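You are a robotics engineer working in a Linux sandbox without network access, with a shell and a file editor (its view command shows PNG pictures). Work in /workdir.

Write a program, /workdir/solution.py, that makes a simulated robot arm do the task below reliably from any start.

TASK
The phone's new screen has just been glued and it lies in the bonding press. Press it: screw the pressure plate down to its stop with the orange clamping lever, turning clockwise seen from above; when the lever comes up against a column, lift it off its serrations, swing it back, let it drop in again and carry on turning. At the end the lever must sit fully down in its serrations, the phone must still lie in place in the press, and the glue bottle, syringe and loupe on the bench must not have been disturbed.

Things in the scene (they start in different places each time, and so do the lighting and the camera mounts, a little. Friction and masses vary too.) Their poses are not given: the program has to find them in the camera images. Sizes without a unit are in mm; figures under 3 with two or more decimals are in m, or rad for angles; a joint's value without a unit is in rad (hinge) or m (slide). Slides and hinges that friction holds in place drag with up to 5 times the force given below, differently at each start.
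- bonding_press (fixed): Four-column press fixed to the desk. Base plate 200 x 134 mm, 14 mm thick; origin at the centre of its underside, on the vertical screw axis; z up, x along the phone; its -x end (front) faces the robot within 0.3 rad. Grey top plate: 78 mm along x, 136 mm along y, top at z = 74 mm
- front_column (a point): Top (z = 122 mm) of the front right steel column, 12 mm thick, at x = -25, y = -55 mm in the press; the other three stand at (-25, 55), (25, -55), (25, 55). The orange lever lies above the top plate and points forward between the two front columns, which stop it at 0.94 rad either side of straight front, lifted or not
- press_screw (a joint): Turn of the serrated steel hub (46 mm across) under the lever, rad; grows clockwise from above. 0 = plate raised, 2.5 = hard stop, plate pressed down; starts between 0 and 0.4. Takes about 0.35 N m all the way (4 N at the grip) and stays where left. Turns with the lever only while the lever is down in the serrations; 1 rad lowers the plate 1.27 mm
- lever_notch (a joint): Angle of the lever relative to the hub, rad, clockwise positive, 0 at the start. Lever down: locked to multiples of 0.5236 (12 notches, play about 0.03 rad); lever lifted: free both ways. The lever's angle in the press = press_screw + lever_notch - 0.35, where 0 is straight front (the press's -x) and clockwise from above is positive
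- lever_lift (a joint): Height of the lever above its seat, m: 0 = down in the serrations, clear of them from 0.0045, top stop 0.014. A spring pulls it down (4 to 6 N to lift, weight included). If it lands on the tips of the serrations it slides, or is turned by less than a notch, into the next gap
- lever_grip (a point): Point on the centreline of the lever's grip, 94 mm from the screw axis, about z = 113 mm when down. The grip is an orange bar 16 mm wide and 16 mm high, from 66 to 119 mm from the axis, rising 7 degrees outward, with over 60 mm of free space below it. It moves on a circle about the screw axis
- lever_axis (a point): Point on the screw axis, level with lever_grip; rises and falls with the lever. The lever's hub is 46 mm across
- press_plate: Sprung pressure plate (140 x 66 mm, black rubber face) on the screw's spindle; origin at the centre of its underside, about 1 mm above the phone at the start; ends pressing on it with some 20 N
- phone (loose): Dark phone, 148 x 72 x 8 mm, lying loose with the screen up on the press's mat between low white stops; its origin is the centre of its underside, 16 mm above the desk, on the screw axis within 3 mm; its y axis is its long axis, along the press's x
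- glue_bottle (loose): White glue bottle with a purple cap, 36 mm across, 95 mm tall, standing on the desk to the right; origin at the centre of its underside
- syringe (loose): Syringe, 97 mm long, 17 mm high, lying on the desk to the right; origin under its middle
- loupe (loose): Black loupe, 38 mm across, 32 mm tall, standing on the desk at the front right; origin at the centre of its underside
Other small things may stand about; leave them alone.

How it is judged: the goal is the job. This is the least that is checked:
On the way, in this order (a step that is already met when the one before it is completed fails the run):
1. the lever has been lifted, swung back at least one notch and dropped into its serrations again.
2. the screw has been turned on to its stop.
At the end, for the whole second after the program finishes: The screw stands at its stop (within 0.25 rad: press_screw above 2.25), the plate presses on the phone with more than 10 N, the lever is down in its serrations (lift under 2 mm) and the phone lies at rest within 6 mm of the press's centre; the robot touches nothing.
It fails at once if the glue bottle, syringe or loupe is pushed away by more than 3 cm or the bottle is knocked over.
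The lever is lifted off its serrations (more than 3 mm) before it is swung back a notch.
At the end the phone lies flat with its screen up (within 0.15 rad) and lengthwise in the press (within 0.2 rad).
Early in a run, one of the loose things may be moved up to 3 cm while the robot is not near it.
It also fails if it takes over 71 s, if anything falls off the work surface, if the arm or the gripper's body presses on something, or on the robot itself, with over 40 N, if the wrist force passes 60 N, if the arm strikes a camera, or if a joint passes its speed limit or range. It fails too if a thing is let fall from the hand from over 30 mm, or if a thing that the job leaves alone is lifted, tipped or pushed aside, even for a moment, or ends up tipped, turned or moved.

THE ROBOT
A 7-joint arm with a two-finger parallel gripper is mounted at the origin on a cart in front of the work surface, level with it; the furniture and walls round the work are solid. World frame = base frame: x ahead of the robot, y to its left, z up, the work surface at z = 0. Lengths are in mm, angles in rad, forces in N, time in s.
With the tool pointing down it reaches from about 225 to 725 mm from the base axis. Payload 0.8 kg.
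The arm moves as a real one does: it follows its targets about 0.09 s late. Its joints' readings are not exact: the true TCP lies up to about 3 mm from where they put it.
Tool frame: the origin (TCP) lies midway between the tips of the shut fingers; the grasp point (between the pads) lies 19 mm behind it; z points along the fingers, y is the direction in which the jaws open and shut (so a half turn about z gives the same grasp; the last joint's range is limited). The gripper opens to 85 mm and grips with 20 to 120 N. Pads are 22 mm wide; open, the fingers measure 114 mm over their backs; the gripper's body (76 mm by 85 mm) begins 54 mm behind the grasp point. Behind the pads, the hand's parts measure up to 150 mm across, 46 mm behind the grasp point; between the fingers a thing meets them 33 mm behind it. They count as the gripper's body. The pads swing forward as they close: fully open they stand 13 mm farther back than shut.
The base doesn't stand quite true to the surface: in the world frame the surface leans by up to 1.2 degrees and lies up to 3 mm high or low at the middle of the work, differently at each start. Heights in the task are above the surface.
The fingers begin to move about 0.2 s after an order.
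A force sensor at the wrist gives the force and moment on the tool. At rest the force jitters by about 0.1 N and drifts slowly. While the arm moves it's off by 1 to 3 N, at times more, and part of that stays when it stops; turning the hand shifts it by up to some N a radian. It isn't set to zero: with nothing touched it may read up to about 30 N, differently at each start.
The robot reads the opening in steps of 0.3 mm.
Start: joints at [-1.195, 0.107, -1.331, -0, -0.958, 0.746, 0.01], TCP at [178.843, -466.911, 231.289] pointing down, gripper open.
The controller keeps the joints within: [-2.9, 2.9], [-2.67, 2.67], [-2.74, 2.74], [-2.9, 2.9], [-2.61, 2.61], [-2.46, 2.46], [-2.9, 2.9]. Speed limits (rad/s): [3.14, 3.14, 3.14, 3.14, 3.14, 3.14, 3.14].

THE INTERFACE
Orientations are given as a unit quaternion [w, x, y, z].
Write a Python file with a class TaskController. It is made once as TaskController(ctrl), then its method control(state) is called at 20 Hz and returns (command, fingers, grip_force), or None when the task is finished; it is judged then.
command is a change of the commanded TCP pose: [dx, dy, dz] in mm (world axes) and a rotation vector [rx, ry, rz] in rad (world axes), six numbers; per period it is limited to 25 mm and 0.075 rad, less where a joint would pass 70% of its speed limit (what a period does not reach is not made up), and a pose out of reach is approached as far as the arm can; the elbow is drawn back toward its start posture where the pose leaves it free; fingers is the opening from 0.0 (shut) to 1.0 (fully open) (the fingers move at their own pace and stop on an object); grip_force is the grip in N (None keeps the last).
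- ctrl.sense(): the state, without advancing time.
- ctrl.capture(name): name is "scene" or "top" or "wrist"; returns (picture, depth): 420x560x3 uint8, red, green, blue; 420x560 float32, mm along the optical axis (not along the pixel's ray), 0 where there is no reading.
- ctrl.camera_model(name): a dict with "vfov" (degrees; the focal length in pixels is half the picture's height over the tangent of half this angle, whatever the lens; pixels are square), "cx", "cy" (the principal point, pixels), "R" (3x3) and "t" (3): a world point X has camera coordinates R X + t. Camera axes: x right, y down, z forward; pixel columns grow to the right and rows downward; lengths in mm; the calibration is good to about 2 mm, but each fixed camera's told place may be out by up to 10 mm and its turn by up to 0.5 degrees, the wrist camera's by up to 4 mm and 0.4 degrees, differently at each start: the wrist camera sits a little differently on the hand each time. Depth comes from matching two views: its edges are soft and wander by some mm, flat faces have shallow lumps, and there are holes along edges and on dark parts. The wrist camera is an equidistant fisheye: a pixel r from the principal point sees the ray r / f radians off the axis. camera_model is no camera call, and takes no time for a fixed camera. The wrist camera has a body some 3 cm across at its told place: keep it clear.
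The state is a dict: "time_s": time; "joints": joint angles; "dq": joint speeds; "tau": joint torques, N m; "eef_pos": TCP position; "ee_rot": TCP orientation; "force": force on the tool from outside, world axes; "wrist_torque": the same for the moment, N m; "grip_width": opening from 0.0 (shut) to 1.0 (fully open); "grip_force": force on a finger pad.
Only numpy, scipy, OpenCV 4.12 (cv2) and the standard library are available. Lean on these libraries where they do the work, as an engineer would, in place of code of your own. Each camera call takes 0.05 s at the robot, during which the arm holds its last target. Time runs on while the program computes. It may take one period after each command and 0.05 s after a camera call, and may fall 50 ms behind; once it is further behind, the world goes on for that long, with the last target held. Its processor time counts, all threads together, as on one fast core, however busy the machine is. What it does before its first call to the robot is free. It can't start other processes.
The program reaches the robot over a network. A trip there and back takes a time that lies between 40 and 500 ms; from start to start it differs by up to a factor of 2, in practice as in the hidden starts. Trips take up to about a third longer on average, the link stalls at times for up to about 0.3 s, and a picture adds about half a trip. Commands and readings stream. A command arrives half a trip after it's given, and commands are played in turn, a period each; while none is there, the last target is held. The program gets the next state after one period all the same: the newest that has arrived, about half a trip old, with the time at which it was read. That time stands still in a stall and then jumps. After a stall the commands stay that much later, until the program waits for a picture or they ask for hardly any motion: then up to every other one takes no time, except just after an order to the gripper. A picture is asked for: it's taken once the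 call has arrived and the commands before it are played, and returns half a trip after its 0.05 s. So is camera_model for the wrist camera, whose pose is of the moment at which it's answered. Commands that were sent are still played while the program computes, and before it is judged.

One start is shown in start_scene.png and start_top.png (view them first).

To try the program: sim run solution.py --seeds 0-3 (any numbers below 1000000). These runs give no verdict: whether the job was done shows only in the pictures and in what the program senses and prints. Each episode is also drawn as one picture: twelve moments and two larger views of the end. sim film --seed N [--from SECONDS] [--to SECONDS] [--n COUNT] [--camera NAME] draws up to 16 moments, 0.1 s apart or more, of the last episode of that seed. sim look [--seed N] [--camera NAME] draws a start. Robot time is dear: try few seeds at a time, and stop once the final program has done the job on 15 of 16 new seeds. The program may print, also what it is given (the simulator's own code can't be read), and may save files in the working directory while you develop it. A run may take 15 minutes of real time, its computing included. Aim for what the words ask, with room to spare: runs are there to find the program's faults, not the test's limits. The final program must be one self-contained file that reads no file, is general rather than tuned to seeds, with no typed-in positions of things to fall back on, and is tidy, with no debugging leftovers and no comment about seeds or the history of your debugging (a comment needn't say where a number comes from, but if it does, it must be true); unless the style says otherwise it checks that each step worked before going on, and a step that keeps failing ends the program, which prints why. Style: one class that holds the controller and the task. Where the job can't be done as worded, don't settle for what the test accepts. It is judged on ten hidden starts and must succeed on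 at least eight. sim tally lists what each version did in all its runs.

View /workdir/start_scene.png

View /workdir/start_top.png

```bash
cd /workdir; ls -la; sim --help; sim run --help; sim look --help; sim film --help; nproc; python3 -V
```

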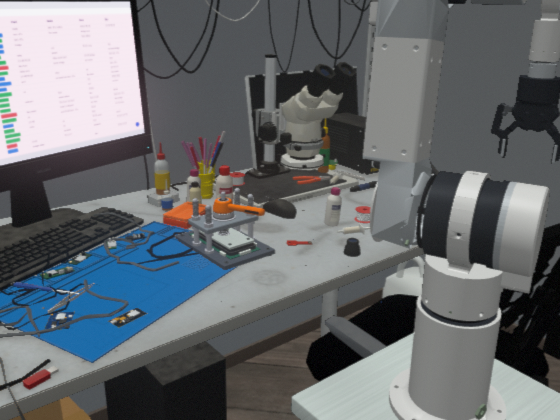

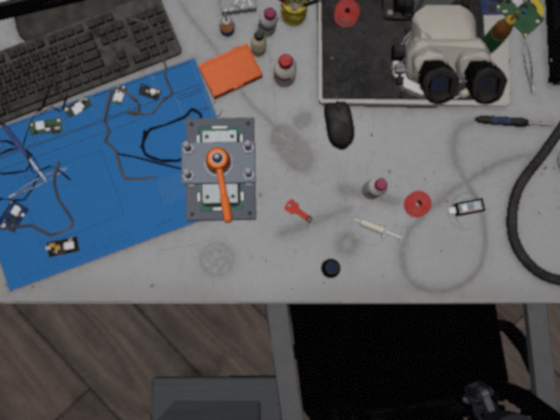

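```text
total 664
drwxr-xr-x  3 agent agent   4096 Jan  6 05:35 .
drwxr-xr-x 23 root  root    4096 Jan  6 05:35 ..
drwxr-xr-x  2 agent agent   4096 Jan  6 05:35 pics
-rw-r--r--  1 agent agent 336459 Jan  1  1970 start_scene.png
-rw-r--r--  1 agent agent 326042 Jan  1  1970 start_top.png
usage: sim [-h] {run,look,film,tally} ...

positional arguments:
  {run,look,film,tally}

options:
  -h, --help            show this help message and exit
usage: sim run [-h] [--seeds SEEDS] [--film] program

positional arguments:
  program

options:
  -h, --help     show this help message and exit
  --seeds SEEDS
  --film
usage: sim look [-h] [--seed SEED] [--camera CAMERA]

options:
  -h, --help       show this help message and exit
  --seed SEED
  --camera CAMERA
usage: sim film [-h] [--seed SEED] [--from START] [--to STOP] [--n N]
                [--camera CAMERA]

options:
  -h, --help       show this help message and exit
  --seed SEED
  --from START
  --to STOP
  --n N
  --camera CAMERA
4
Python 3.13.15
```

```bash
cd /workdir; mkdir -p data; cat > probe0.py <<'E'
import numpy as np, pickle, time, os
class TaskController:
    def __init__(s, ctrl):
        s.c=ctrl
        d={}
        print(ctrl.sense())
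        for n in ("top","scene","wrist"):
            d[n]=(ctrl.capture(n),ctrl.camera_model(n)); print(n,d[n][1],ctrl.sense()['time_s'])
        d['state']=ctrl.sense()
        k=len(os.listdir('/workdir/data'))
        pickle.dump(d,open('/workdir/data/p0_%d_%d.pkl'%(k,os.getpid()),'wb'))
    def control(s,st): return None
E
sim run probe0.py --seeds 0-3; ls data pics
```

```text
seed 0: ran (1.82 s)
  peaks (forces smoothed over 0.04 s; joint_speed as a share of its limit): {'wrist_N': 0.14, 'joint_speed': 0.0}
  printed:
    {'time_s': 0.0, 'joints': array([-1.19492748e+00,  1.06697742e-01, -1.33067702e+00,  1.25632158e-03,
           -9.61533126e-01,  7.46332553e-01,  1.01306407e-02]), 'dq': array([-0.00065146, -0.00167663, -0.00226415,  0.00230679,  0.00200364,
            0.00573177,  0.00083413]), 'tau': array([-1.93121183e-01, -2.77492958e+01,  2.45398832e+01, -7.76573141e-01,
            2.00326330e+00,  1.92232172e-02,  6.19024014e-02]), 'eef_pos': array([ 178.77110513, -465.37578887,  230.95674116]), 'ee_rot': array([-0.00153474,  0.82395143, -0.56665715, -0.00116557]), 'force': array([  3.6876696 ,   6.90935546, -11.56179321]), 'wrist_torque': array([ 0.22496842, -0.01602863,  0.06103436]), 'grip_force': 0.0, 'grip_width': 0.9983606557377049}
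    top {'vfov': 32.1976714866483, 'cx': 278.19040135498625, 'cy': 207.8511457298098, 'R': array([[-2.08111555e-04, -9.99955974e-01, -9.38115369e-03],
           [-9.90960299e-01,  1.46475269e-03, -1.34147457e-01],
           [ 1.34155292e-01,  9.26843323e-03, -9.90916976e-01]]), 't': array([-119.42625524,  549.66441339, 1343.96504541])} 0.1083
    scene {'vfov': 40.18103406894285, 'cx': 284.3100311158031, 'cy': 207.4939504898314, 'R': array([[-0.66160258, -0.74906628, -0.03437635],
           [-0.26121292,  0.2732004 , -0.92581281],
           [ 0.70288679, -0.60354059, -0.37641588]]), 't': array([219.58555849, 260.1706953 , 810.14801788])} 0.2417
    wrist {'vfov': 65.70646984690485, 'cx': 277.2838375641715, 'cy': 212.13073810752337, 'R': array([[-0.93375275, -0.35791603, -0.00138814],
           [-0.34140065,  0.88948842,  0.30373666],
           [-0.10747748,  0.28408885, -0.95275501]]), 't': array([ -3.66142562, 435.49340408, 531.60337717])} 0.5
seed 1: ran (1.83 s)
  peaks (forces smoothed over 0.04 s; joint_speed as a share of its limit): {'wrist_N': 0.08, 'joint_speed': 0.0}
  printed:
    {'time_s': 0.0, 'joints': array([-1.19513421e+00,  1.06825373e-01, -1.34256983e+00,  1.22547186e-03,
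           -9.61116222e-01,  7.46254480e-01,  1.00923310e-02]), 'dq': array([-0.00152   , -0.00096616,  0.00479752,  0.00432996,  0.00385112,
            0.00181222,  0.00108861]), 'tau': array([  0.62890929, -28.16948656,  21.62004748,  -0.656804  ,
             1.84171522,   0.09022909,   0.06085527]), 'eef_pos': array([ 177.20353878, -461.71621561,  225.4000461 ]), 'ee_rot': array([-0.0047408 ,  0.82387805, -0.56671601, -0.00595397]), 'force': array([ 0.97964504, -6.71404809, -2.98479558]), 'wrist_torque': array([ 0.01622234, -0.00609249,  0.00885236]), 'grip_force': 0.0, 'grip_width': 0.9983606557377049}
    top {'vfov': 32.1976714866483, 'cx': 278.19040135498625, 'cy': 207.8511457298098, 'R': array([[-0.01901389, -0.99981365,  0.00333669],
           [-0.99539438,  0.01861601, -0.09403972],
           [ 0.09396008, -0.00510939, -0.99556285]]), 't': array([-122.07908725,  513.69108544, 1353.64045926])} 0.125
    scene {'vfov': 40.18103406894285, 'cx': 284.3100311158031, 'cy': 207.4939504898314, 'R': array([[-0.63492161, -0.77256168,  0.00479552],
           [-0.29649272,  0.23792813, -0.92492284],
           [ 0.71341896, -0.58867534, -0.38012463]]), 't': array([258.3858803 , 270.42235568, 804.09326948])} 0.275
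    wrist {'vfov': 65.70646984690485, 'cx': 277.2838375641715, 'cy': 212.13073810752337, 'R': array([[-0.93385298, -0.35765497, -0.00123958],
           [-0.33986635,  0.88631596,  0.31453917],
           [-0.11139784,  0.29415464, -0.94924368]]), 't': array([ -3.75026014, 429.22105912, 529.69011197])} 0.5
seed 2: ran (1.82 s)
  peaks (forces smoothed over 0.04 s; joint_speed as a share of its limit): {'wrist_N': 0.61, 'joint_speed': 0.01}
  printed:
    {'time_s': 0.0, 'joints': array([-1.19481918e+00,  1.15713938e-01, -1.34227036e+00,  1.23150856e-03,
           -9.61121535e-01,  7.46243597e-01,  1.01060676e-02]), 'dq': array([ 0.00561517, -0.01897286,  0.02269986, -0.0033409 ,  0.01002327,
           -0.00237979,  0.00061805]), 'tau': array([-3.16988338e-01, -2.50149115e+01,  2.13696653e+01, -7.83726516e-01,
            1.83408469e+00,  6.50950421e-02, -1.07539340e-02]), 'eef_pos': array([ 177.20619541, -461.29197866,  221.14364539]), 'ee_rot': array([-0.00713864,  0.82392772, -0.56657007, -0.00951328]), 'force': array([-0.277312  , -2.4539238 , -9.95585857]), 'wrist_torque': array([ 0.06283284, -0.14571363,  0.03334935]), 'grip_force': 0.0, 'grip_width': 0.9983606557377049}
    top {'vfov': 32.1976714866483, 'cx': 278.19040135498625, 'cy': 207.8511457298098, 'R': array([[-0.02979951, -0.99932046, -0.02169346],
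           [-0.99023271,  0.03247194, -0.13559037],
           [ 0.13620266,  0.01744105, -0.99052746]]), 't': array([-114.19126977,  538.49415708, 1368.24997554])} 0.1167
    scene {'vfov': 40.18103406894285, 'cx': 284.3100311158031, 'cy': 207.4939504898314, 'R': array([[-0.64254821, -0.76612778, -0.01341728],
           [-0.28352609,  0.25398685, -0.92471814],
           [ 0.71186006, -0.59037184, -0.38041601]]), 't': array([220.59758786, 260.08125857, 814.43423874])} 0.2667
    wrist {'vfov': 65.70646984690485, 'cx': 277.2838375641715, 'cy': 212.13073810752337, 'R': array([[-0.93374167, -0.35794576, -0.00114724],
           [-0.33916474,  0.88371559,  0.32251209],
           [-0.114428  ,  0.30153208, -0.94656465]]), 't': array([ -3.77863671, 427.13561392, 528.95207914])} 0.4833
seed 3: ran (1.72 s)
  peaks (forces smoothed over 0.04 s; joint_speed as a share of its limit): {'wrist_N': 0.19, 'joint_speed': 0.0}
  printed:
    {'time_s': 0.0, 'joints': array([-1.19473154e+00,  1.06713399e-01, -1.33070951e+00,  1.25136081e-03,
           -9.61405169e-01,  7.46250949e-01,  1.01120513e-02]), 'dq': array([ 0.00384728,  0.00183857, -0.00018138,  0.0008567 ,  0.00023541,
           -0.0016074 ,  0.00032151]), 'tau': array([ -0.49574046, -28.09955158,  24.48306432,  -0.86010612,
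             1.96405396,   0.10622397,   0.07487862]), 'eef_pos': array([ 178.8841615 , -465.40163787,  230.94366114]), 'ee_rot': array([-0.00148755,  0.82401209, -0.56656919, -0.00110012]), 'force': array([3.29991387, 0.07732291, 0.48511561]), 'wrist_torque': array([-0.00439429, -0.04471784,  0.02410267]), 'grip_force': 0.0, 'grip_width': 0.9983606557377049}
    top {'vfov': 32.1976714866483, 'cx': 278.19040135498625, 'cy': 207.8511457298098, 'R': array([[-0.01218397, -0.99989504, -0.00783992],
           [-0.99043741,  0.01314554, -0.13733512],
           [ 0.13742377,  0.00609166, -0.99049361]]), 't': array([-128.81816975,  528.17848188, 1356.6910029 ])} 0.1
    scene {'vfov': 40.18103406894285, 'cx': 284.3100311158031, 'cy': 207.4939504898314, 'R': array([[-0.62944703, -0.77701951,  0.00609219],
           [-0.27766356,  0.21759295, -0.93571163],
           [ 0.72574058, -0.59067249, -0.35271324]]), 't': array([235.57940554, 270.05337423, 806.8137002 ])} 0.225
    wrist {'vfov': 65.70646984690485, 'cx': 277.2838375641715, 'cy': 212.13073810752337, 'R': array([[-0.93364216, -0.35820402, -0.00148402],
           [-0.34172478,  0.88943225,  0.30353658],
           [-0.10740809,  0.28390167, -0.95281863]]), 't': array([ -3.60817053, 435.6395059 , 531.54349824])} 0.4
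4 run
data:
p0_0_877.pkl
p0_1_875.pkl
p0_2_874.pkl
p0_3_876.pkl

pics:
```

```bash
cd /workdir; cat > v0.py <<'E'
import pickle,glob,numpy as np,cv2
from scipy.spatial.transform import Rotation as Ro
rows=[]
for f in sorted(glob.glob('data/p0*')):
    d=pickle.load(open(f,'rb'))
    (im,dp),m=d['top']
    F=210/np.tan(np.radians(m['vfov']/2))
    v,u=np.mgrid[:420,:560]
    P=(np.dstack([(u-m['cx'])/F*dp,(v-m['cy'])/F*dp,dp])-m['t'])@m['R']
    z=np.clip((P[...,2]+10)/150*255,0,255).astype(np.uint8); zc=cv2.applyColorMap(z,cv2.COLORMAP_TURBO); zc[dp==0]=0
    rows.append(np.hstack([im[...,::-1],zc,d['scene'][0][0][...,::-1]]))
    s=d['state'];m=d['wrist'][1];q=s['ee_rot'];R=Ro.from_quat(q,scalar_first=True).as_matrix()
    print(R.T@(-m['R'].T@m['t']-s['eef_pos']),np.round(R.T@m['R'].T,3))
print(R)
cv2.imwrite('pics/a.png',np.vstack(rows)); cv2.imwrite('pics/b.png',d['wrist'][0][0][...,::-1])
E
python3 v0.py
```

View /workdir/pics/a.png

View /workdir/pics/b.png

```text
[  77.31761488    4.4123942  -143.50135383] [[ 0.    -0.954 -0.3  ]
 [ 1.     0.    -0.   ]
 [ 0.    -0.3    0.954]]
[  77.32965379    4.39622995 -143.51575016] [[ 0.    -0.954 -0.3  ]
 [ 1.     0.    -0.   ]
 [ 0.    -0.3    0.954]]
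[  77.31440109    4.39312817 -143.52531365] [[ 0.    -0.954 -0.3  ]
 [ 1.     0.    -0.   ]
 [ 0.    -0.3    0.954]]
[  77.32175812    4.41300135 -143.50434298] [[ 0.    -0.954 -0.3  ]
 [ 1.     0.    -0.   ]
 [ 0.    -0.3    0.954]]
[[ 3.57841379e-01 -9.33752688e-01 -7.44755782e-03]
 [-9.33489494e-01 -3.57917506e-01  2.21906343e-02]
 [-2.33861758e-02 -9.88510201e-04 -9.99726017e-01]]
```

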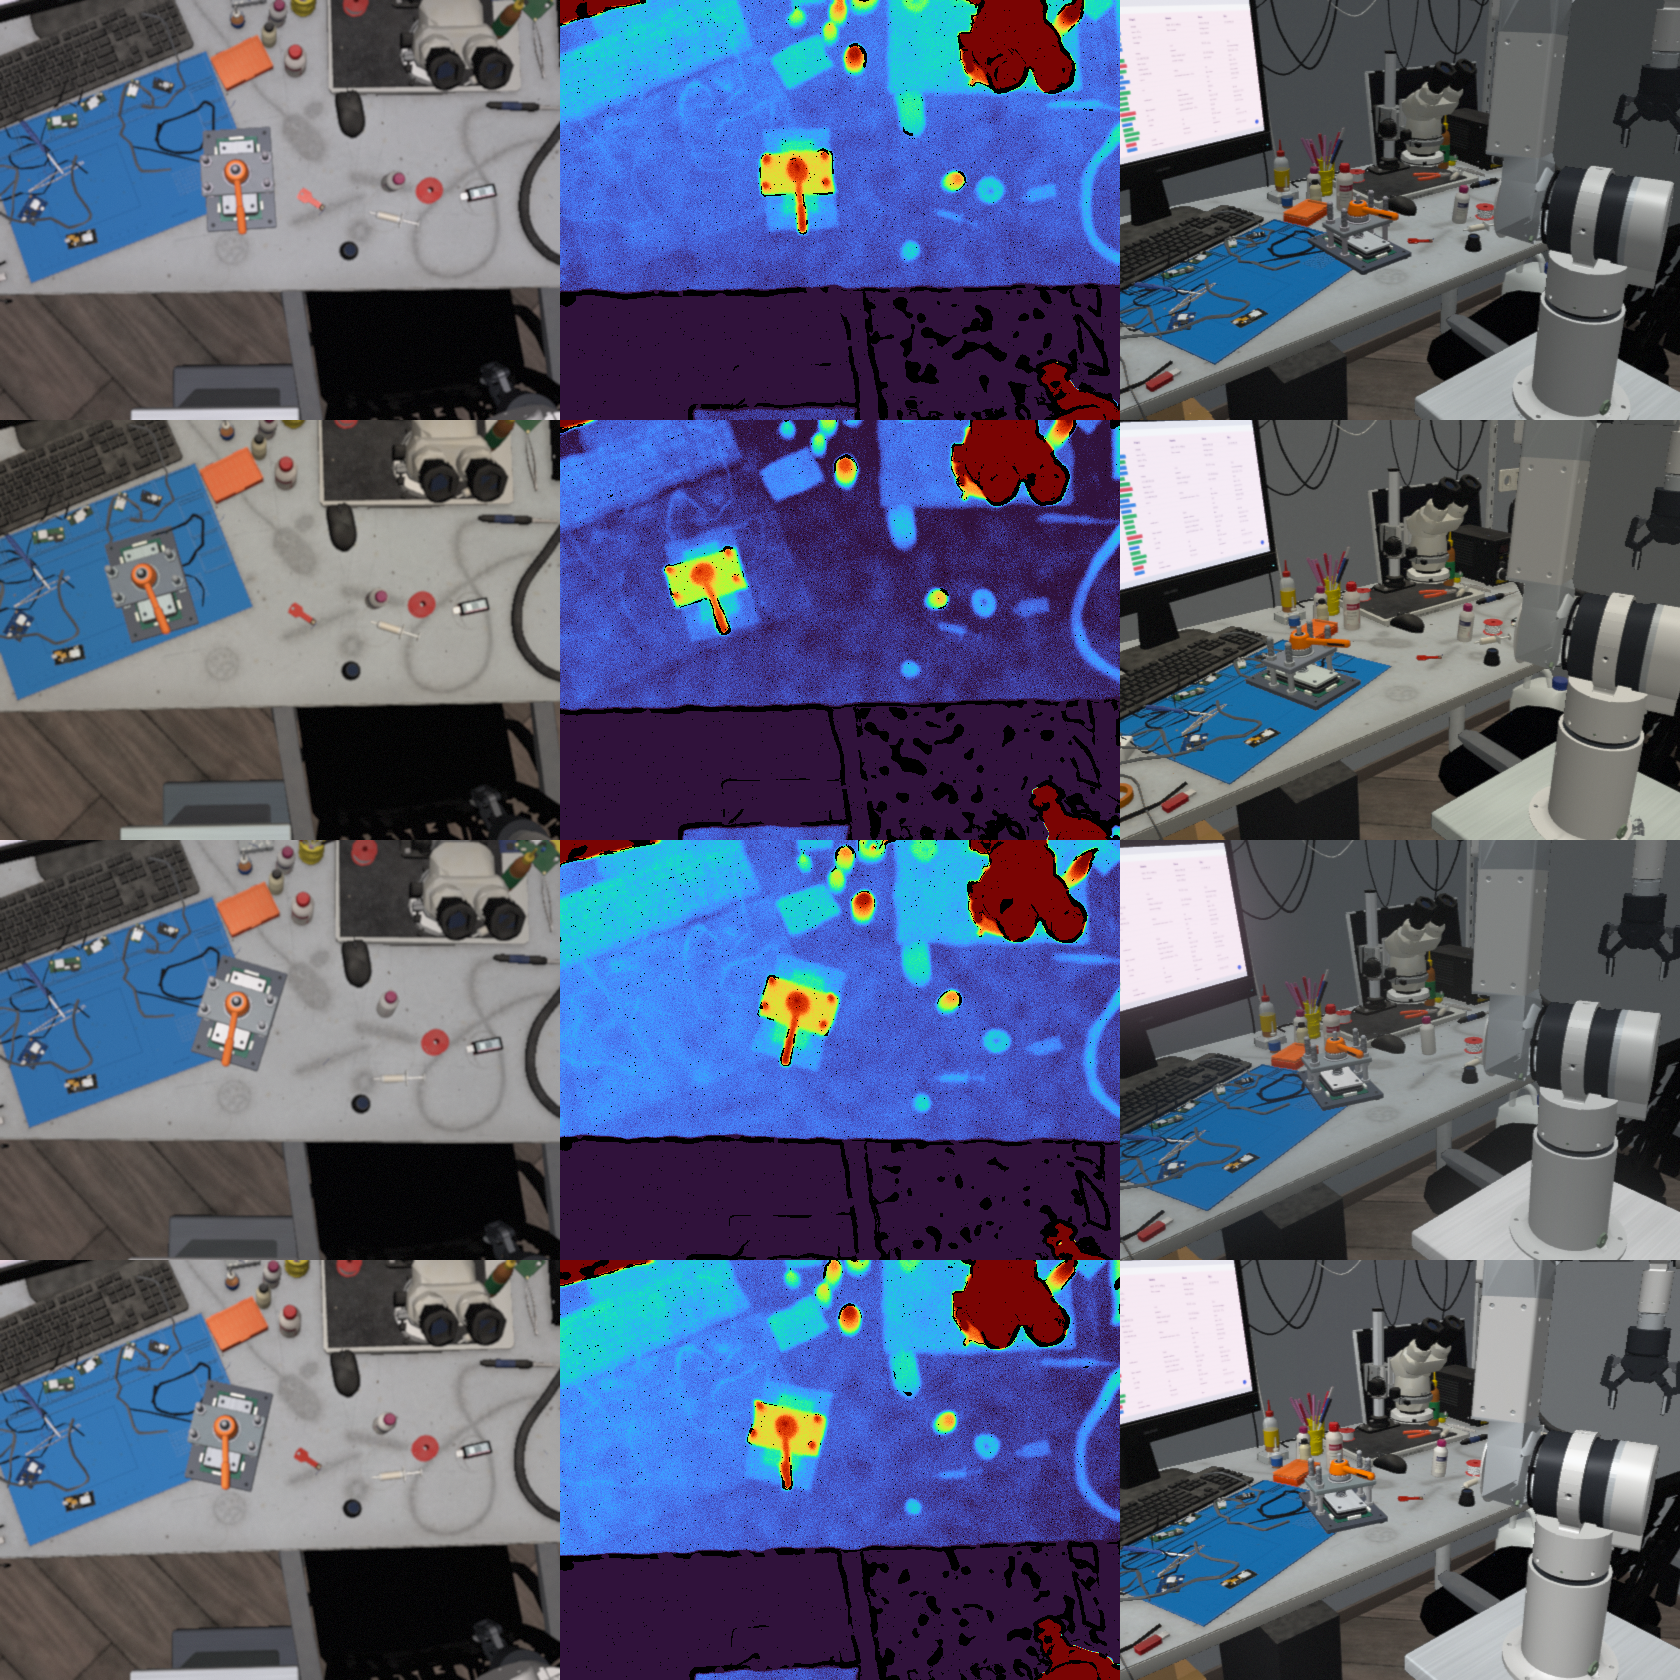

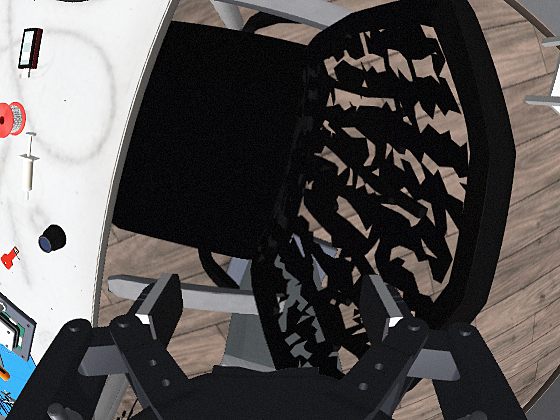

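```bash
cd /workdir; cat > probe1.py <<'E'
import numpy as np, pickle, time, os, cv2
from scipy.spatial.transform import Rotation as Ro
def cloud(dp,m):
    F=210/np.tan(np.radians(m['vfov']/2)); v,u=np.mgrid[:420,:560]
    return (np.dstack([(u-m['cx'])/F*dp,(v-m['cy'])/F*dp,dp])-m['t'])@m['R']
def down(yaw): return Ro.from_euler('z',yaw)*Ro.from_euler('x',np.pi)
class TaskController:
    def __init__(s, ctrl):
        s.c=ctrl; s.st=ctrl.sense(); s.p=s.st['eef_pos'].copy(); s.R=Ro.from_quat(s.st['ee_rot'],scalar_first=True)
        s.g=s.run(); s.log=[]; s.f=1.0; s.d={}
    def step(s,p,R):
        c=np.r_[p-s.p,(R*s.R.inv()).as_rotvec()]; s.p=p;s.R=R
        return c
    def move(s,p,R,T):
        p0,R0=s.p,s.R; rv=(R*R0.inv()).as_rotvec(); n=int(T*20)
        for i in range(1,n+1):
            a=i/n;a=a*a*(3-2*a)
            yield s.step(p0+a*(p-p0),Ro.from_rotvec(a*rv)*R0)
    def wait(s,T):
        for i in range(int(T*20)): yield np.zeros(6)
    def shot(s,k):
        s.d[k]=(s.c.capture('wrist'),s.c.camera_model('wrist'),s.c.sense())
        print(k,s.st['time_s'],s.p,s.st['eef_pos']-s.p,(Ro.from_quat(s.st['ee_rot'],scalar_first=True)*s.R.inv()).as_rotvec(),s.st['force'],s.st['joints'])
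    def run(s):
        im,dp=s.c.capture('top');m=s.c.camera_model('top');P=cloud(dp,m); s.d['top']=((im,dp),m)
        h=cv2.cvtColor(im,cv2.COLOR_RGB2HSV)
        k=(h[...,0]>4)&(h[...,0]<20)&(h[...,1]>130)&(P[...,2]>80)&(P[...,2]<140)&(dp>0)
        n,l,stt,_=cv2.connectedComponentsWithStats(k.astype(np.uint8)); i=1+stt[1:,4].argmax()
        c=P[l==i].mean(0);print(c)
        yield from s.wait(0.7); print(s.st['eef_pos']-s.p)
        yield from s.move(np.r_[c[:2]-[40,0],230],down(0),3.5)
        yield from s.wait(1); s.shot('a')
        yield from s.move(np.r_[c[:2]-[40,0],170],down(0),1)
        s.f=0.5
        yield from s.wait(1); s.shot('b')
        yield from s.move(np.r_[c[:2]-[40,0],170],down(0.9),1.5)
        yield from s.wait(1); s.shot('c')
        s.f=0
        yield from s.move(np.r_[c[:2]-[40,0],170],down(-0.9),2.5)
        yield from s.wait(1); s.shot('d')
        s.d['log']=s.log
        pickle.dump(s.d,open('/workdir/data/p1_%d_%d.pkl'%tuple(c[:2]),'wb'))
    def control(s,st):
        s.st=st
        c=next(s.g,None)
        s.log.append((st,s.p))
        return None if c is None else (c,s.f,20)
E
sim run probe1.py --seeds 1-2; ls data pics
```

```text
seed 1: ran (15.62 s)
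  peaks (forces smoothed over 0.04 s; joint_speed as a share of its limit): {'wrist_N': 0.67, 'joint_speed': 0.35}
  printed:
    [570.84122358  95.85673635 105.75914735]
    [ 0.02947024 -0.02486808  0.20969213]
    a 5.325 [530.84122358  95.85673635 230.        ] [ 1.64083121 -5.30395091  5.8800276 ] [-1.37656634e-03 -1.51789632e-02  7.22811199e-05] [ 1.15217555 -5.92463615 -2.53902411] [ 0.18086964  0.21225656 -1.21291171 -0.00411917 -0.91082959  0.79090974
      0.18022953]
    b 7.5583 [530.84122358  95.85673635 170.        ] [ 1.73401443 -5.10778863  5.85111624] [-0.00092629 -0.01536402  0.00012797] [ 0.9235197  -6.18791039 -2.9356253 ] [ 0.18086684  0.2273184  -1.32842886 -0.0036738  -0.88044427  0.69045404
      0.18071104]
    c 10.2917 [530.84122358  95.85673635 170.        ] [ 1.63455995 -5.19809687  5.88423989] [ 1.12398454e-02 -1.02574858e-02  5.12938842e-05] [ 0.95799085 -5.80301834 -2.87470388] [ 0.17101925  0.23026588 -1.32451141  0.00933035 -0.88158109  0.69321327
     -0.72893866]
    d 14.0333 [530.84122358  95.85673635 170.        ] [ 1.62524071 -5.17274476  5.8821999 ] [-1.25282294e-02 -8.57995503e-03  9.62167214e-05] [ 1.28881036 -6.20096003 -2.92124175] [ 0.18843608  0.23635949 -1.31794213 -0.01391406 -0.88225587  0.69895185
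      1.08815268]
seed 2: ran (15.6 s)
  peaks (forces smoothed over 0.04 s; joint_speed as a share of its limit): {'wrist_N': 0.69, 'joint_speed': 0.35}
  printed:
    [567.27438143 -36.90693217 113.41886505]
    [-0.02937698  0.10929603 -0.16746063]
    a 5.3167 [527.27438143 -36.90693217 230.        ] [ 1.62392605 -5.72459132 10.12954301] [-0.00124141 -0.02368144 -0.00025025] [  0.01731798  -2.27207999 -10.09873034] [-7.12545325e-02  1.73495263e-01 -1.24506360e+00  4.48416829e-04
     -9.24002213e-01  7.75321783e-01 -7.09415250e-02]
    b 7.55 [527.27438143 -36.90693217 170.        ] [ 1.75277425 -5.59518074 10.11869314] [-0.00090906 -0.02395871 -0.00019119] [ -0.42226544  -2.39813517 -10.08232724] [-7.12597552e-02  1.87507337e-01 -1.36236021e+00  7.96729277e-04
     -8.93050995e-01  6.74711393e-01 -7.10614256e-02]
    c 10.2833 [527.27438143 -36.90693217 170.        ] [ 1.65315241 -5.64711112 10.14877845] [ 0.01796688 -0.01559273 -0.00017706] [ -0.44682432  -2.27957725 -10.05051702] [-0.0854255   0.19771612 -1.35022867  0.01923064 -0.89443143  0.68520847
     -0.98494367]
    d 14.0417 [527.27438143 -36.90693217 170.        ] [ 1.56516425 -5.5986644  10.14138263] [-0.01920121 -0.01383429 -0.00028803] [ -0.2540594   -2.5539796  -10.12185572] [-0.05666634  0.19629346 -1.35268626 -0.01838877 -0.89444062  0.68327255
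      0.84335751]
seed 1 drawn, picture: /workdir/pics/film_6_1.png
seed 2 drawn, picture: /workdir/pics/film_6_2.png
2 run
data:
p0_0_877.pkl
p0_1_875.pkl
p0_2_874.pkl
p0_3_876.pkl
p1_567_-36.pkl
p1_570_95.pkl

pics:
a.png
b.png
film_6_1.png
film_6_2.png
```

```bash
cd /workdir; cat > v1.py <<'E'
import pickle,glob,numpy as np,cv2
def cloud(dp,m):
    F=210/np.tan(np.radians(m['vfov']/2)); v,u=np.mgrid[:420,:560]
    x=(u-m['cx'])/F;y=(v-m['cy'])/F;r=np.hypot(x,y)+1e-9;k=np.tan(r)/r
    return (np.dstack([x*k*dp,y*k*dp,dp])-m['t'])@m['R']
rows=[]
for f in sorted(glob.glob('data/p1*')):
    d=pickle.load(open(f,'rb'))
    a=[];b=[]
    for k in 'abd':
        (im,dp),m,s=d[k];P=cloud(dp,m)
        z=np.clip((P[...,2]+10)/150*255,0,255).astype(np.uint8); zc=cv2.applyColorMap(z,cv2.COLORMAP_TURBO); zc[dp==0]=0
        a.append(im[...,::-1]);b.append(zc)
    rows+=[np.hstack(a),np.hstack(b)]
cv2.imwrite('pics/a.png',np.vstack(rows))
import matplotlib
E
python3 v1.py
```

View /workdir/pics/a.png

View /workdir/pics/film_6_1.png

```text
Traceback (most recent call last):
  File "/workdir/v1.py", line 16, in <module>
    import matplotlib
ModuleNotFoundError: No module named 'matplotlib'
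```

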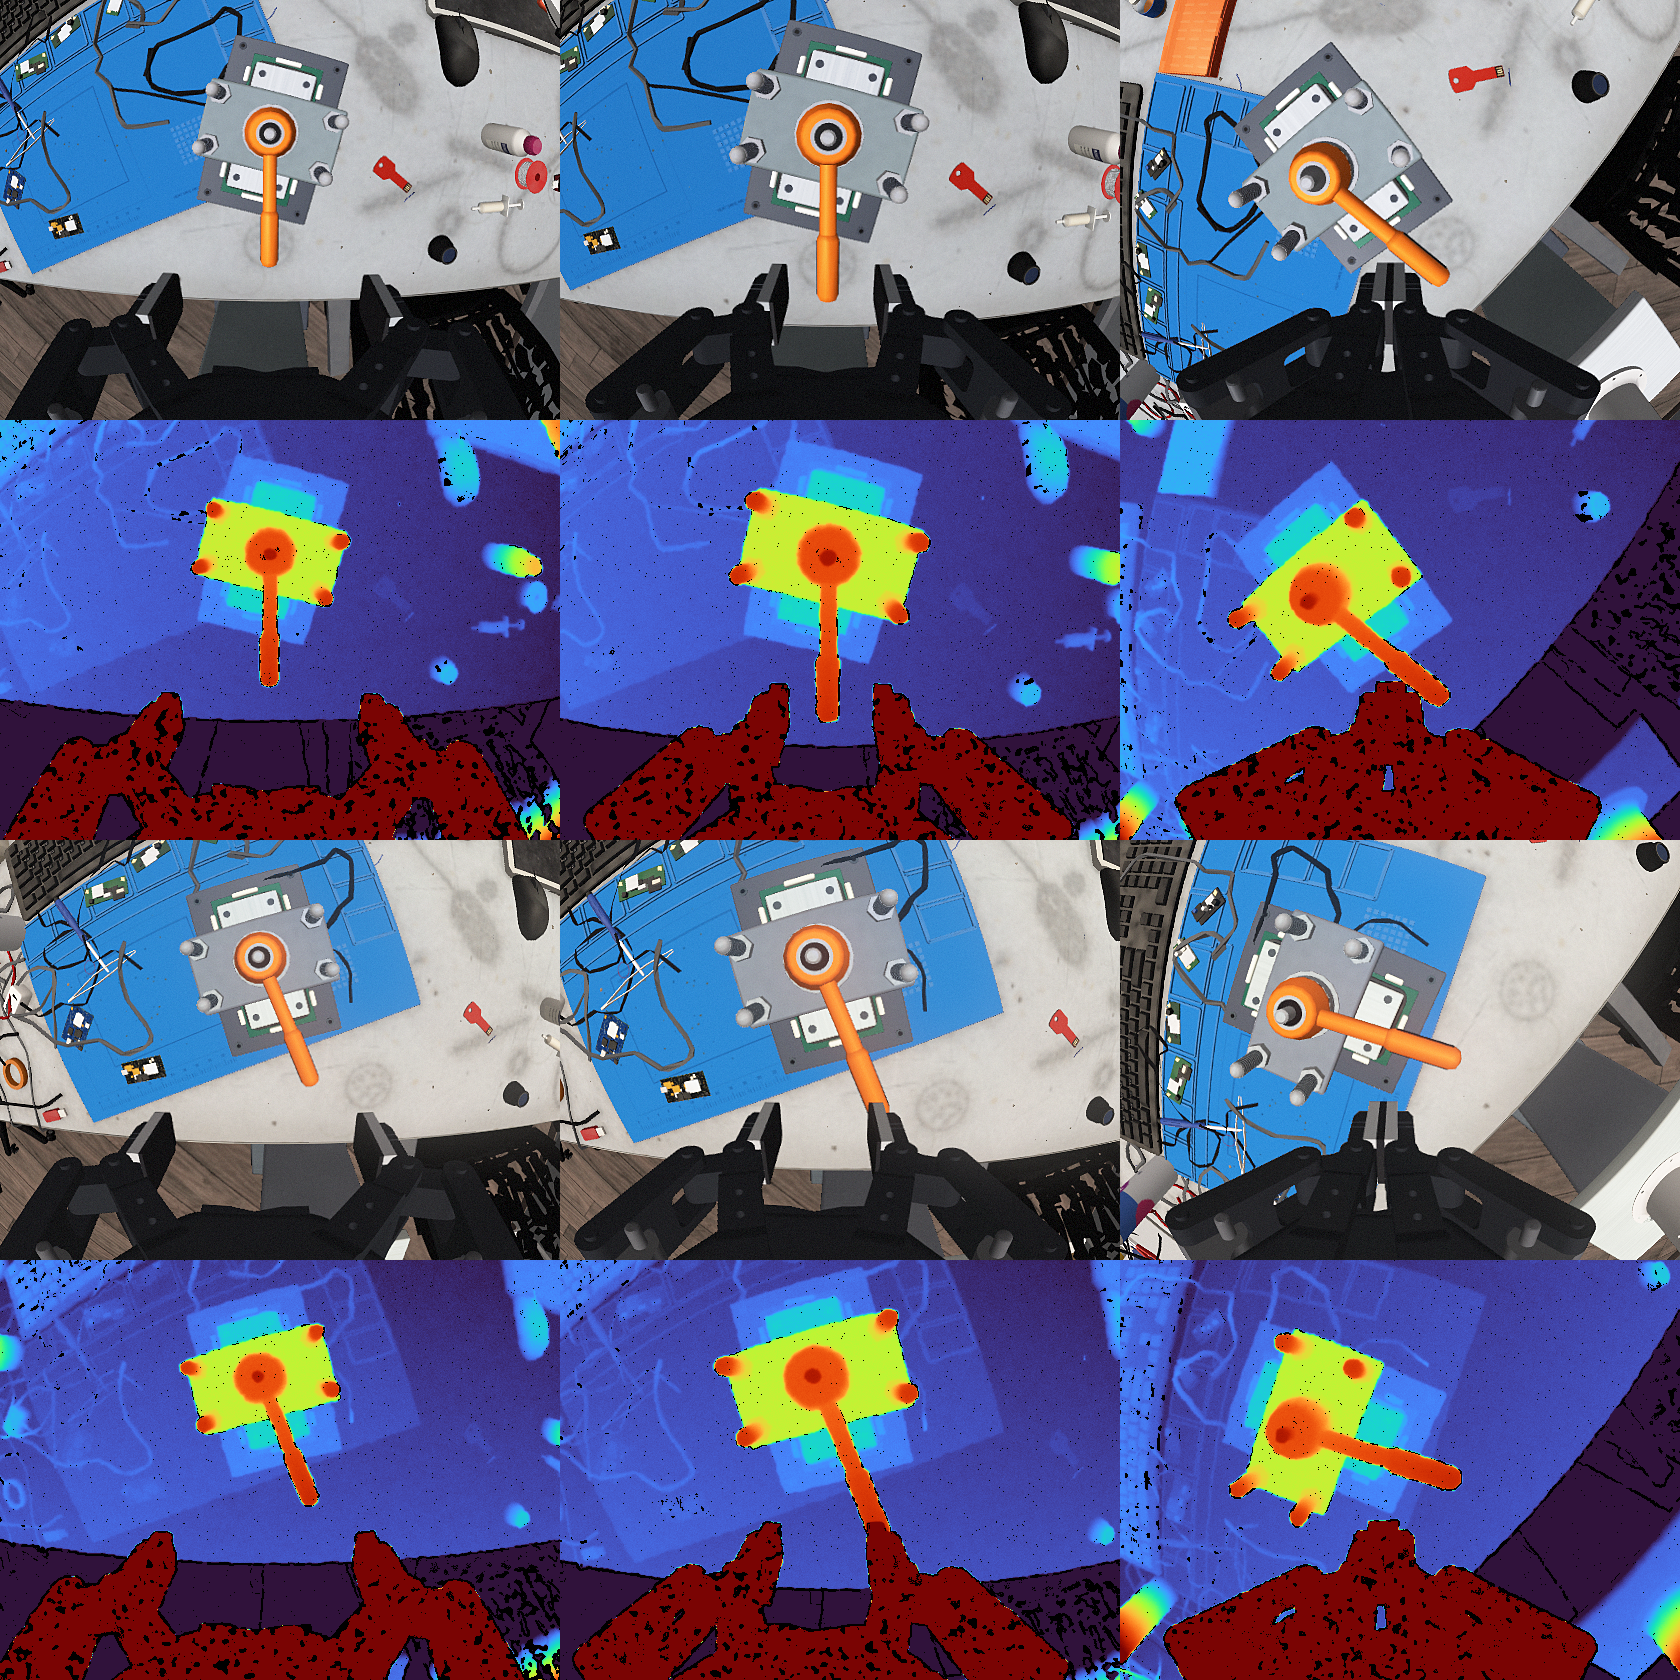

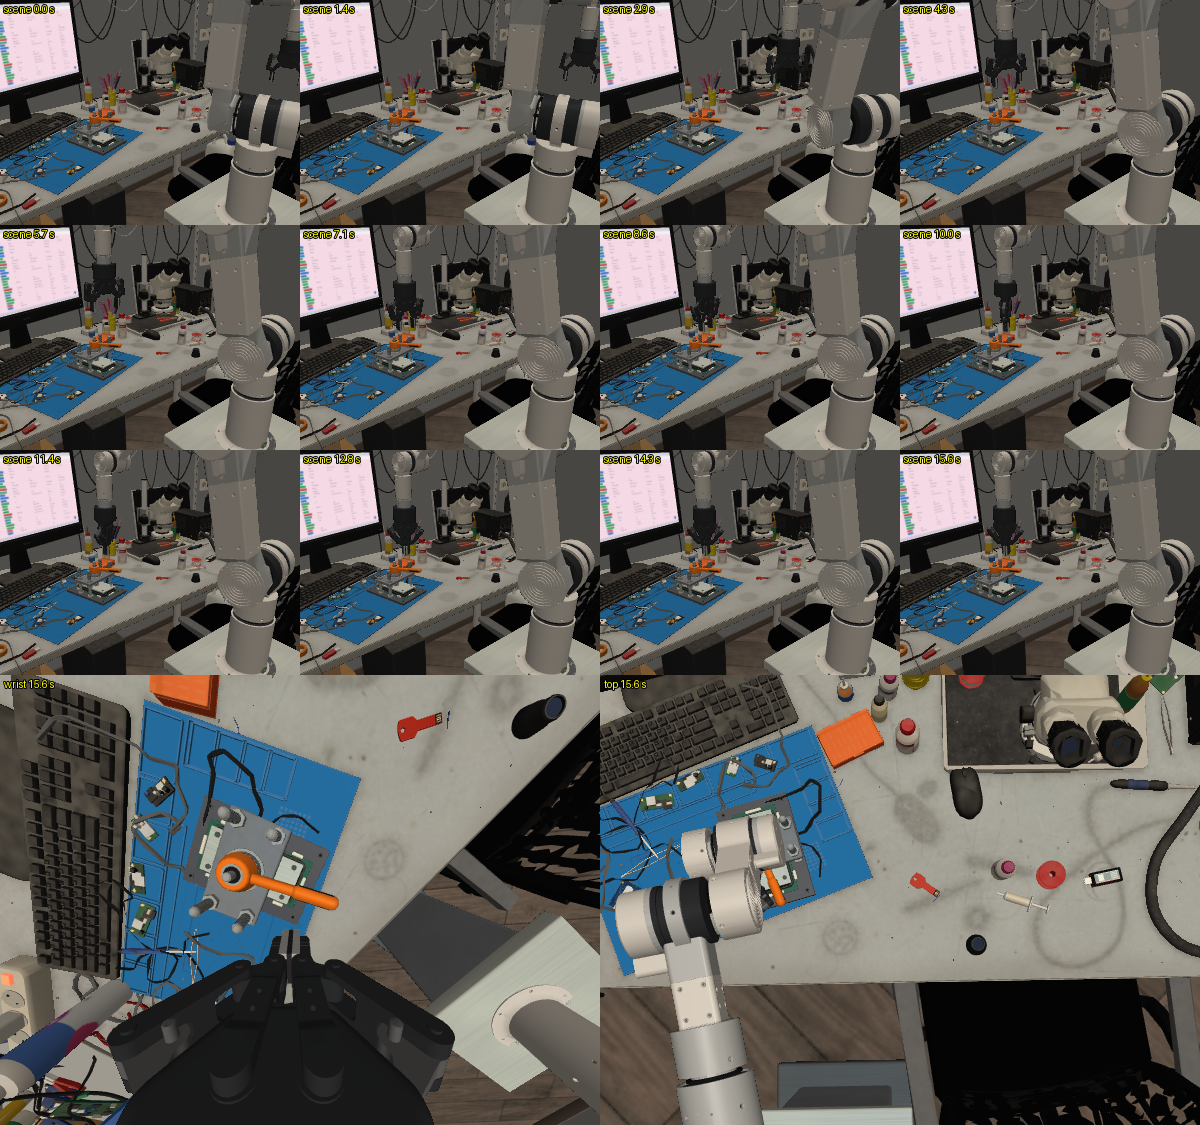

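```bash
cd /workdir; cat > v2.py <<'E'
import pickle,glob,numpy as np,cv2,time
from scipy.optimize import least_squares
np.set_printoptions(precision=3,suppress=True,linewidth=160)
def cloud(dp,m,fish=True):
    F=210/np.tan(np.radians(m['vfov']/2)); v,u=np.mgrid[:420,:560]
    x=(u-m['cx'])/F;y=(v-m['cy'])/F;r=np.hypot(x,y)+1e-9;k=np.tan(r)/r if fish else 1
    return (np.dstack([x*k*dp,y*k*dp,dp])-m['t'])@m['R']
def plane(Q,c):
    for t in (3,2,1.5):
        A=np.c_[Q[:,:2]-c,np.ones(len(Q))];w=np.linalg.lstsq(A,Q[:,2],rcond=None)[0];r=Q[:,2]-A@w;Q=Q[abs(r)<t]
    return w,r.std()
for f in sorted(glob.glob('data/p1*')):
    d=pickle.load(open(f,'rb'))
    for key in ['top']+list('abcd'):
        (im,dp),m=d[key][:2];P=cloud(dp,m,key!='top')
        h=cv2.cvtColor(im,cv2.COLOR_RGB2HSV)
        o=(h[...,0]>4)&(h[...,0]<24)&(h[...,1]>110)
        k=o&(P[...,2]>80)&(P[...,2]<140)&(dp>0)
        n,l,stt,_=cv2.connectedComponentsWithStats(k.astype(np.uint8)); i=1+stt[1:,4].argmax()
        L=P[l==i];c=L.mean(0)
        near=(np.linalg.norm(P[...,:2]-c[:2],axis=2)<130)&(dp>0)
        zz=P[near&(P[...,2]>55)&(P[...,2]<90)][:,2];z0=np.median(zz)
        pl=near&(abs(P[...,2]-z0)<4)
        pl=cv2.morphologyEx(pl.astype(np.uint8),cv2.MORPH_OPEN,np.ones((3,3)))>0
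        Q=P[pl];(cx,cy),(w,hh),a=cv2.minAreaRect(Q[:,:2].astype(np.float32))
        a=(np.radians(a)+np.pi/4)%(np.pi/2)-np.pi/4
        C=np.array([cx,cy]);wp,sd=plane(Q,C)
        r=np.linalg.norm(P[...,:2]-C,axis=2)
        desk=(dp>0)&(r>120)&(r<260)&(abs(P[...,2]-z0+74)<8); wd,sd2=plane(P[desk],C)
        print(key,'C',C,'size %.1f %.1f yaw %.3f'%(w,hh,a),'plate',wp,'%.2f'%sd,'desk',wd,'%.2f'%sd2)
        if key=='top':continue
        cols=[]
        for sx in(-1,1):
            for sy in(-1,1):
                e=C+np.array([[np.cos(a),-np.sin(a)],[np.sin(a),np.cos(a)]])@[25*sx,55*sy]
                q=P[(np.linalg.norm(P[...,:2]-e,axis=2)<12)&(P[...,2]>z0+42)&(P[...,2]<z0+55)&(dp>0)]
                cols.append(q.mean(0))
        cols=np.array(cols);v=cols[1]+cols[3]-cols[0]-cols[2]
        print('    cols',cols.mean(0),'yaw %.3f'%np.arctan2(-v[0],v[1]),np.linalg.norm(v)/2)
        rl=np.linalg.norm(L[:,:2]-C,axis=1)
        g=L[(rl>70)&(rl<112)];gm=g.mean(0)
        top=P[(r<14)&(P[...,2]>z0+50)&(dp>0)]
        hub=L[(rl<20)]
        print('    cap',top.mean(0),'lever ang %.3f'%np.arctan2(*(C-gm[:2])[::-1]),'gz',np.percentile(L[abs(rl-94)<6][:,2],[50,85])-wp[2],'hubz',np.median(hub[:,2])-wp[2],'len',rl.max(), 'hsv',np.percentile(h[l==i],[2,50,98],axis=0).ravel())
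E
python3 v2.py
```

```text
top C [604.816 -37.774] size 122.5 73.3 yaw -0.250 plate [ 0.008  0.005 80.635] 1.13 desk [0.009 0.021 7.713] 1.13
a C [592.051 -40.04 ] size 134.0 77.7 yaw -0.273 plate [-0.001  0.014 73.533] 0.75 desk [0.003 0.024 0.931] 0.98
    cols [592.932 -41.197 119.876] yaw -0.250 108.0139650568703
    cap [592.51  -41.264 130.069] lever ang -0.002 gz [46.53  47.666] hubz 39.64246308566608 len 132.35567801849703 hsv [  9.   159.    92.68  14.   217.   249.    19.   255.   255.  ]
b C [592.569 -40.149] size 134.6 76.9 yaw -0.254 plate [-0.002  0.014 73.566] 0.74 desk [0.003 0.024 1.076] 0.96
    cols [592.918 -41.021 119.909] yaw -0.253 107.66518816431727
    cap [592.9   -41.091 130.512] lever ang -0.005 gz [46.557 47.701] hubz 39.782700621468564 len 134.8211287005875 hsv [  9.   168.66  90.66  13.   217.   247.    18.   255.   254.  ]
c C [594.94 -41.34] size 134.7 77.2 yaw -0.248 plate [ 0.     0.015 73.912] 0.75 desk [0.006 0.026 1.153] 1.04
    cols [594.327 -41.402 120.326] yaw -0.253 108.03980991859328
    cap [594.591 -42.16  130.136] lever ang -0.018 gz [46.034 47.343] hubz 39.827200783881196 len 132.13644857955913 hsv [  9.   167.88 116.94  13.   218.   246.    17.   246.   254.  ]
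d C [592.562 -37.77 ] size 135.8 77.5 yaw -0.260 plate [-0.005  0.015 73.576] 0.73 desk [-0.     0.026  1.096] 0.94
    cols [592.385 -39.937 119.74 ] yaw -0.253 108.4900082913786
    cap [592.565 -39.725 129.469] lever ang 0.010 gz [46.418 47.794] hubz 39.85772658155756 len 129.84935868126442 hsv [  9. 155. 106.  13. 215. 248.  20. 248. 255.]
top C [605.758 111.302] size 70.9 124.2 yaw 0.222 plate [ 0.025  0.012 70.729] 1.18 desk [-0.007  0.014 -1.568] 1.13
a C [607.538 101.683] size 77.0 134.1 yaw 0.261 plate [-0.026  0.002 72.263] 0.77 desk [-0.015  0.012  0.722] 1.01
    cols [608.51  100.921 118.572] yaw 0.265 107.6403353601254
    cap [609.067 101.27  128.364] lever ang 0.408 gz [48.391 49.643] hubz 39.59116759113088 len 128.56465661855603 hsv [  7.   148.   132.72  12.   189.   249.    16.   207.   255.  ]
b C [607.283 101.339] size 77.2 134.9 yaw 0.262 plate [-0.025  0.003 72.172] 0.73 desk [-0.016  0.012  0.63 ] 0.99
    cols [608.814 100.393 118.394] yaw 0.265 107.40396830608178
    cap [609.273 100.859 128.619] lever ang 0.414 gz [48.504 50.162] hubz 39.82400845382523 len 121.93169894157296 hsv [  8.   149.24 137.    13.   192.   250.    16.   210.76 255.  ]
c C [606.279  99.185] size 77.4 135.0 yaw 0.274 plate [-0.026  0.    72.289] 0.75 desk [-0.014  0.01   0.896] 1.02
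    cols [607.108  99.912 118.464] yaw 0.268 107.72902874988762
    cap [607.661  99.635 128.423] lever ang 0.390 gz [48.428 49.749] hubz 39.67139554402108 len 135.01985853790094 hsv [  8.   150.38 142.    13.   190.   250.    16.   219.   255.  ]
d C [609.886 101.288] size 76.4 135.6 yaw 0.264 plate [-0.022  0.003 72.511] 0.76 desk [-0.009  0.01   1.329] 0.99
    cols [610.776  99.513 118.503] yaw 0.265 107.9546050231217
    cap [611.29   99.533 128.202] lever ang 0.420 gz [48.107 49.461] hubz 39.61933545848507 len 120.4114971274357 hsv [  8. 155. 136.  13. 200. 251.  17. 226. 255.]
```

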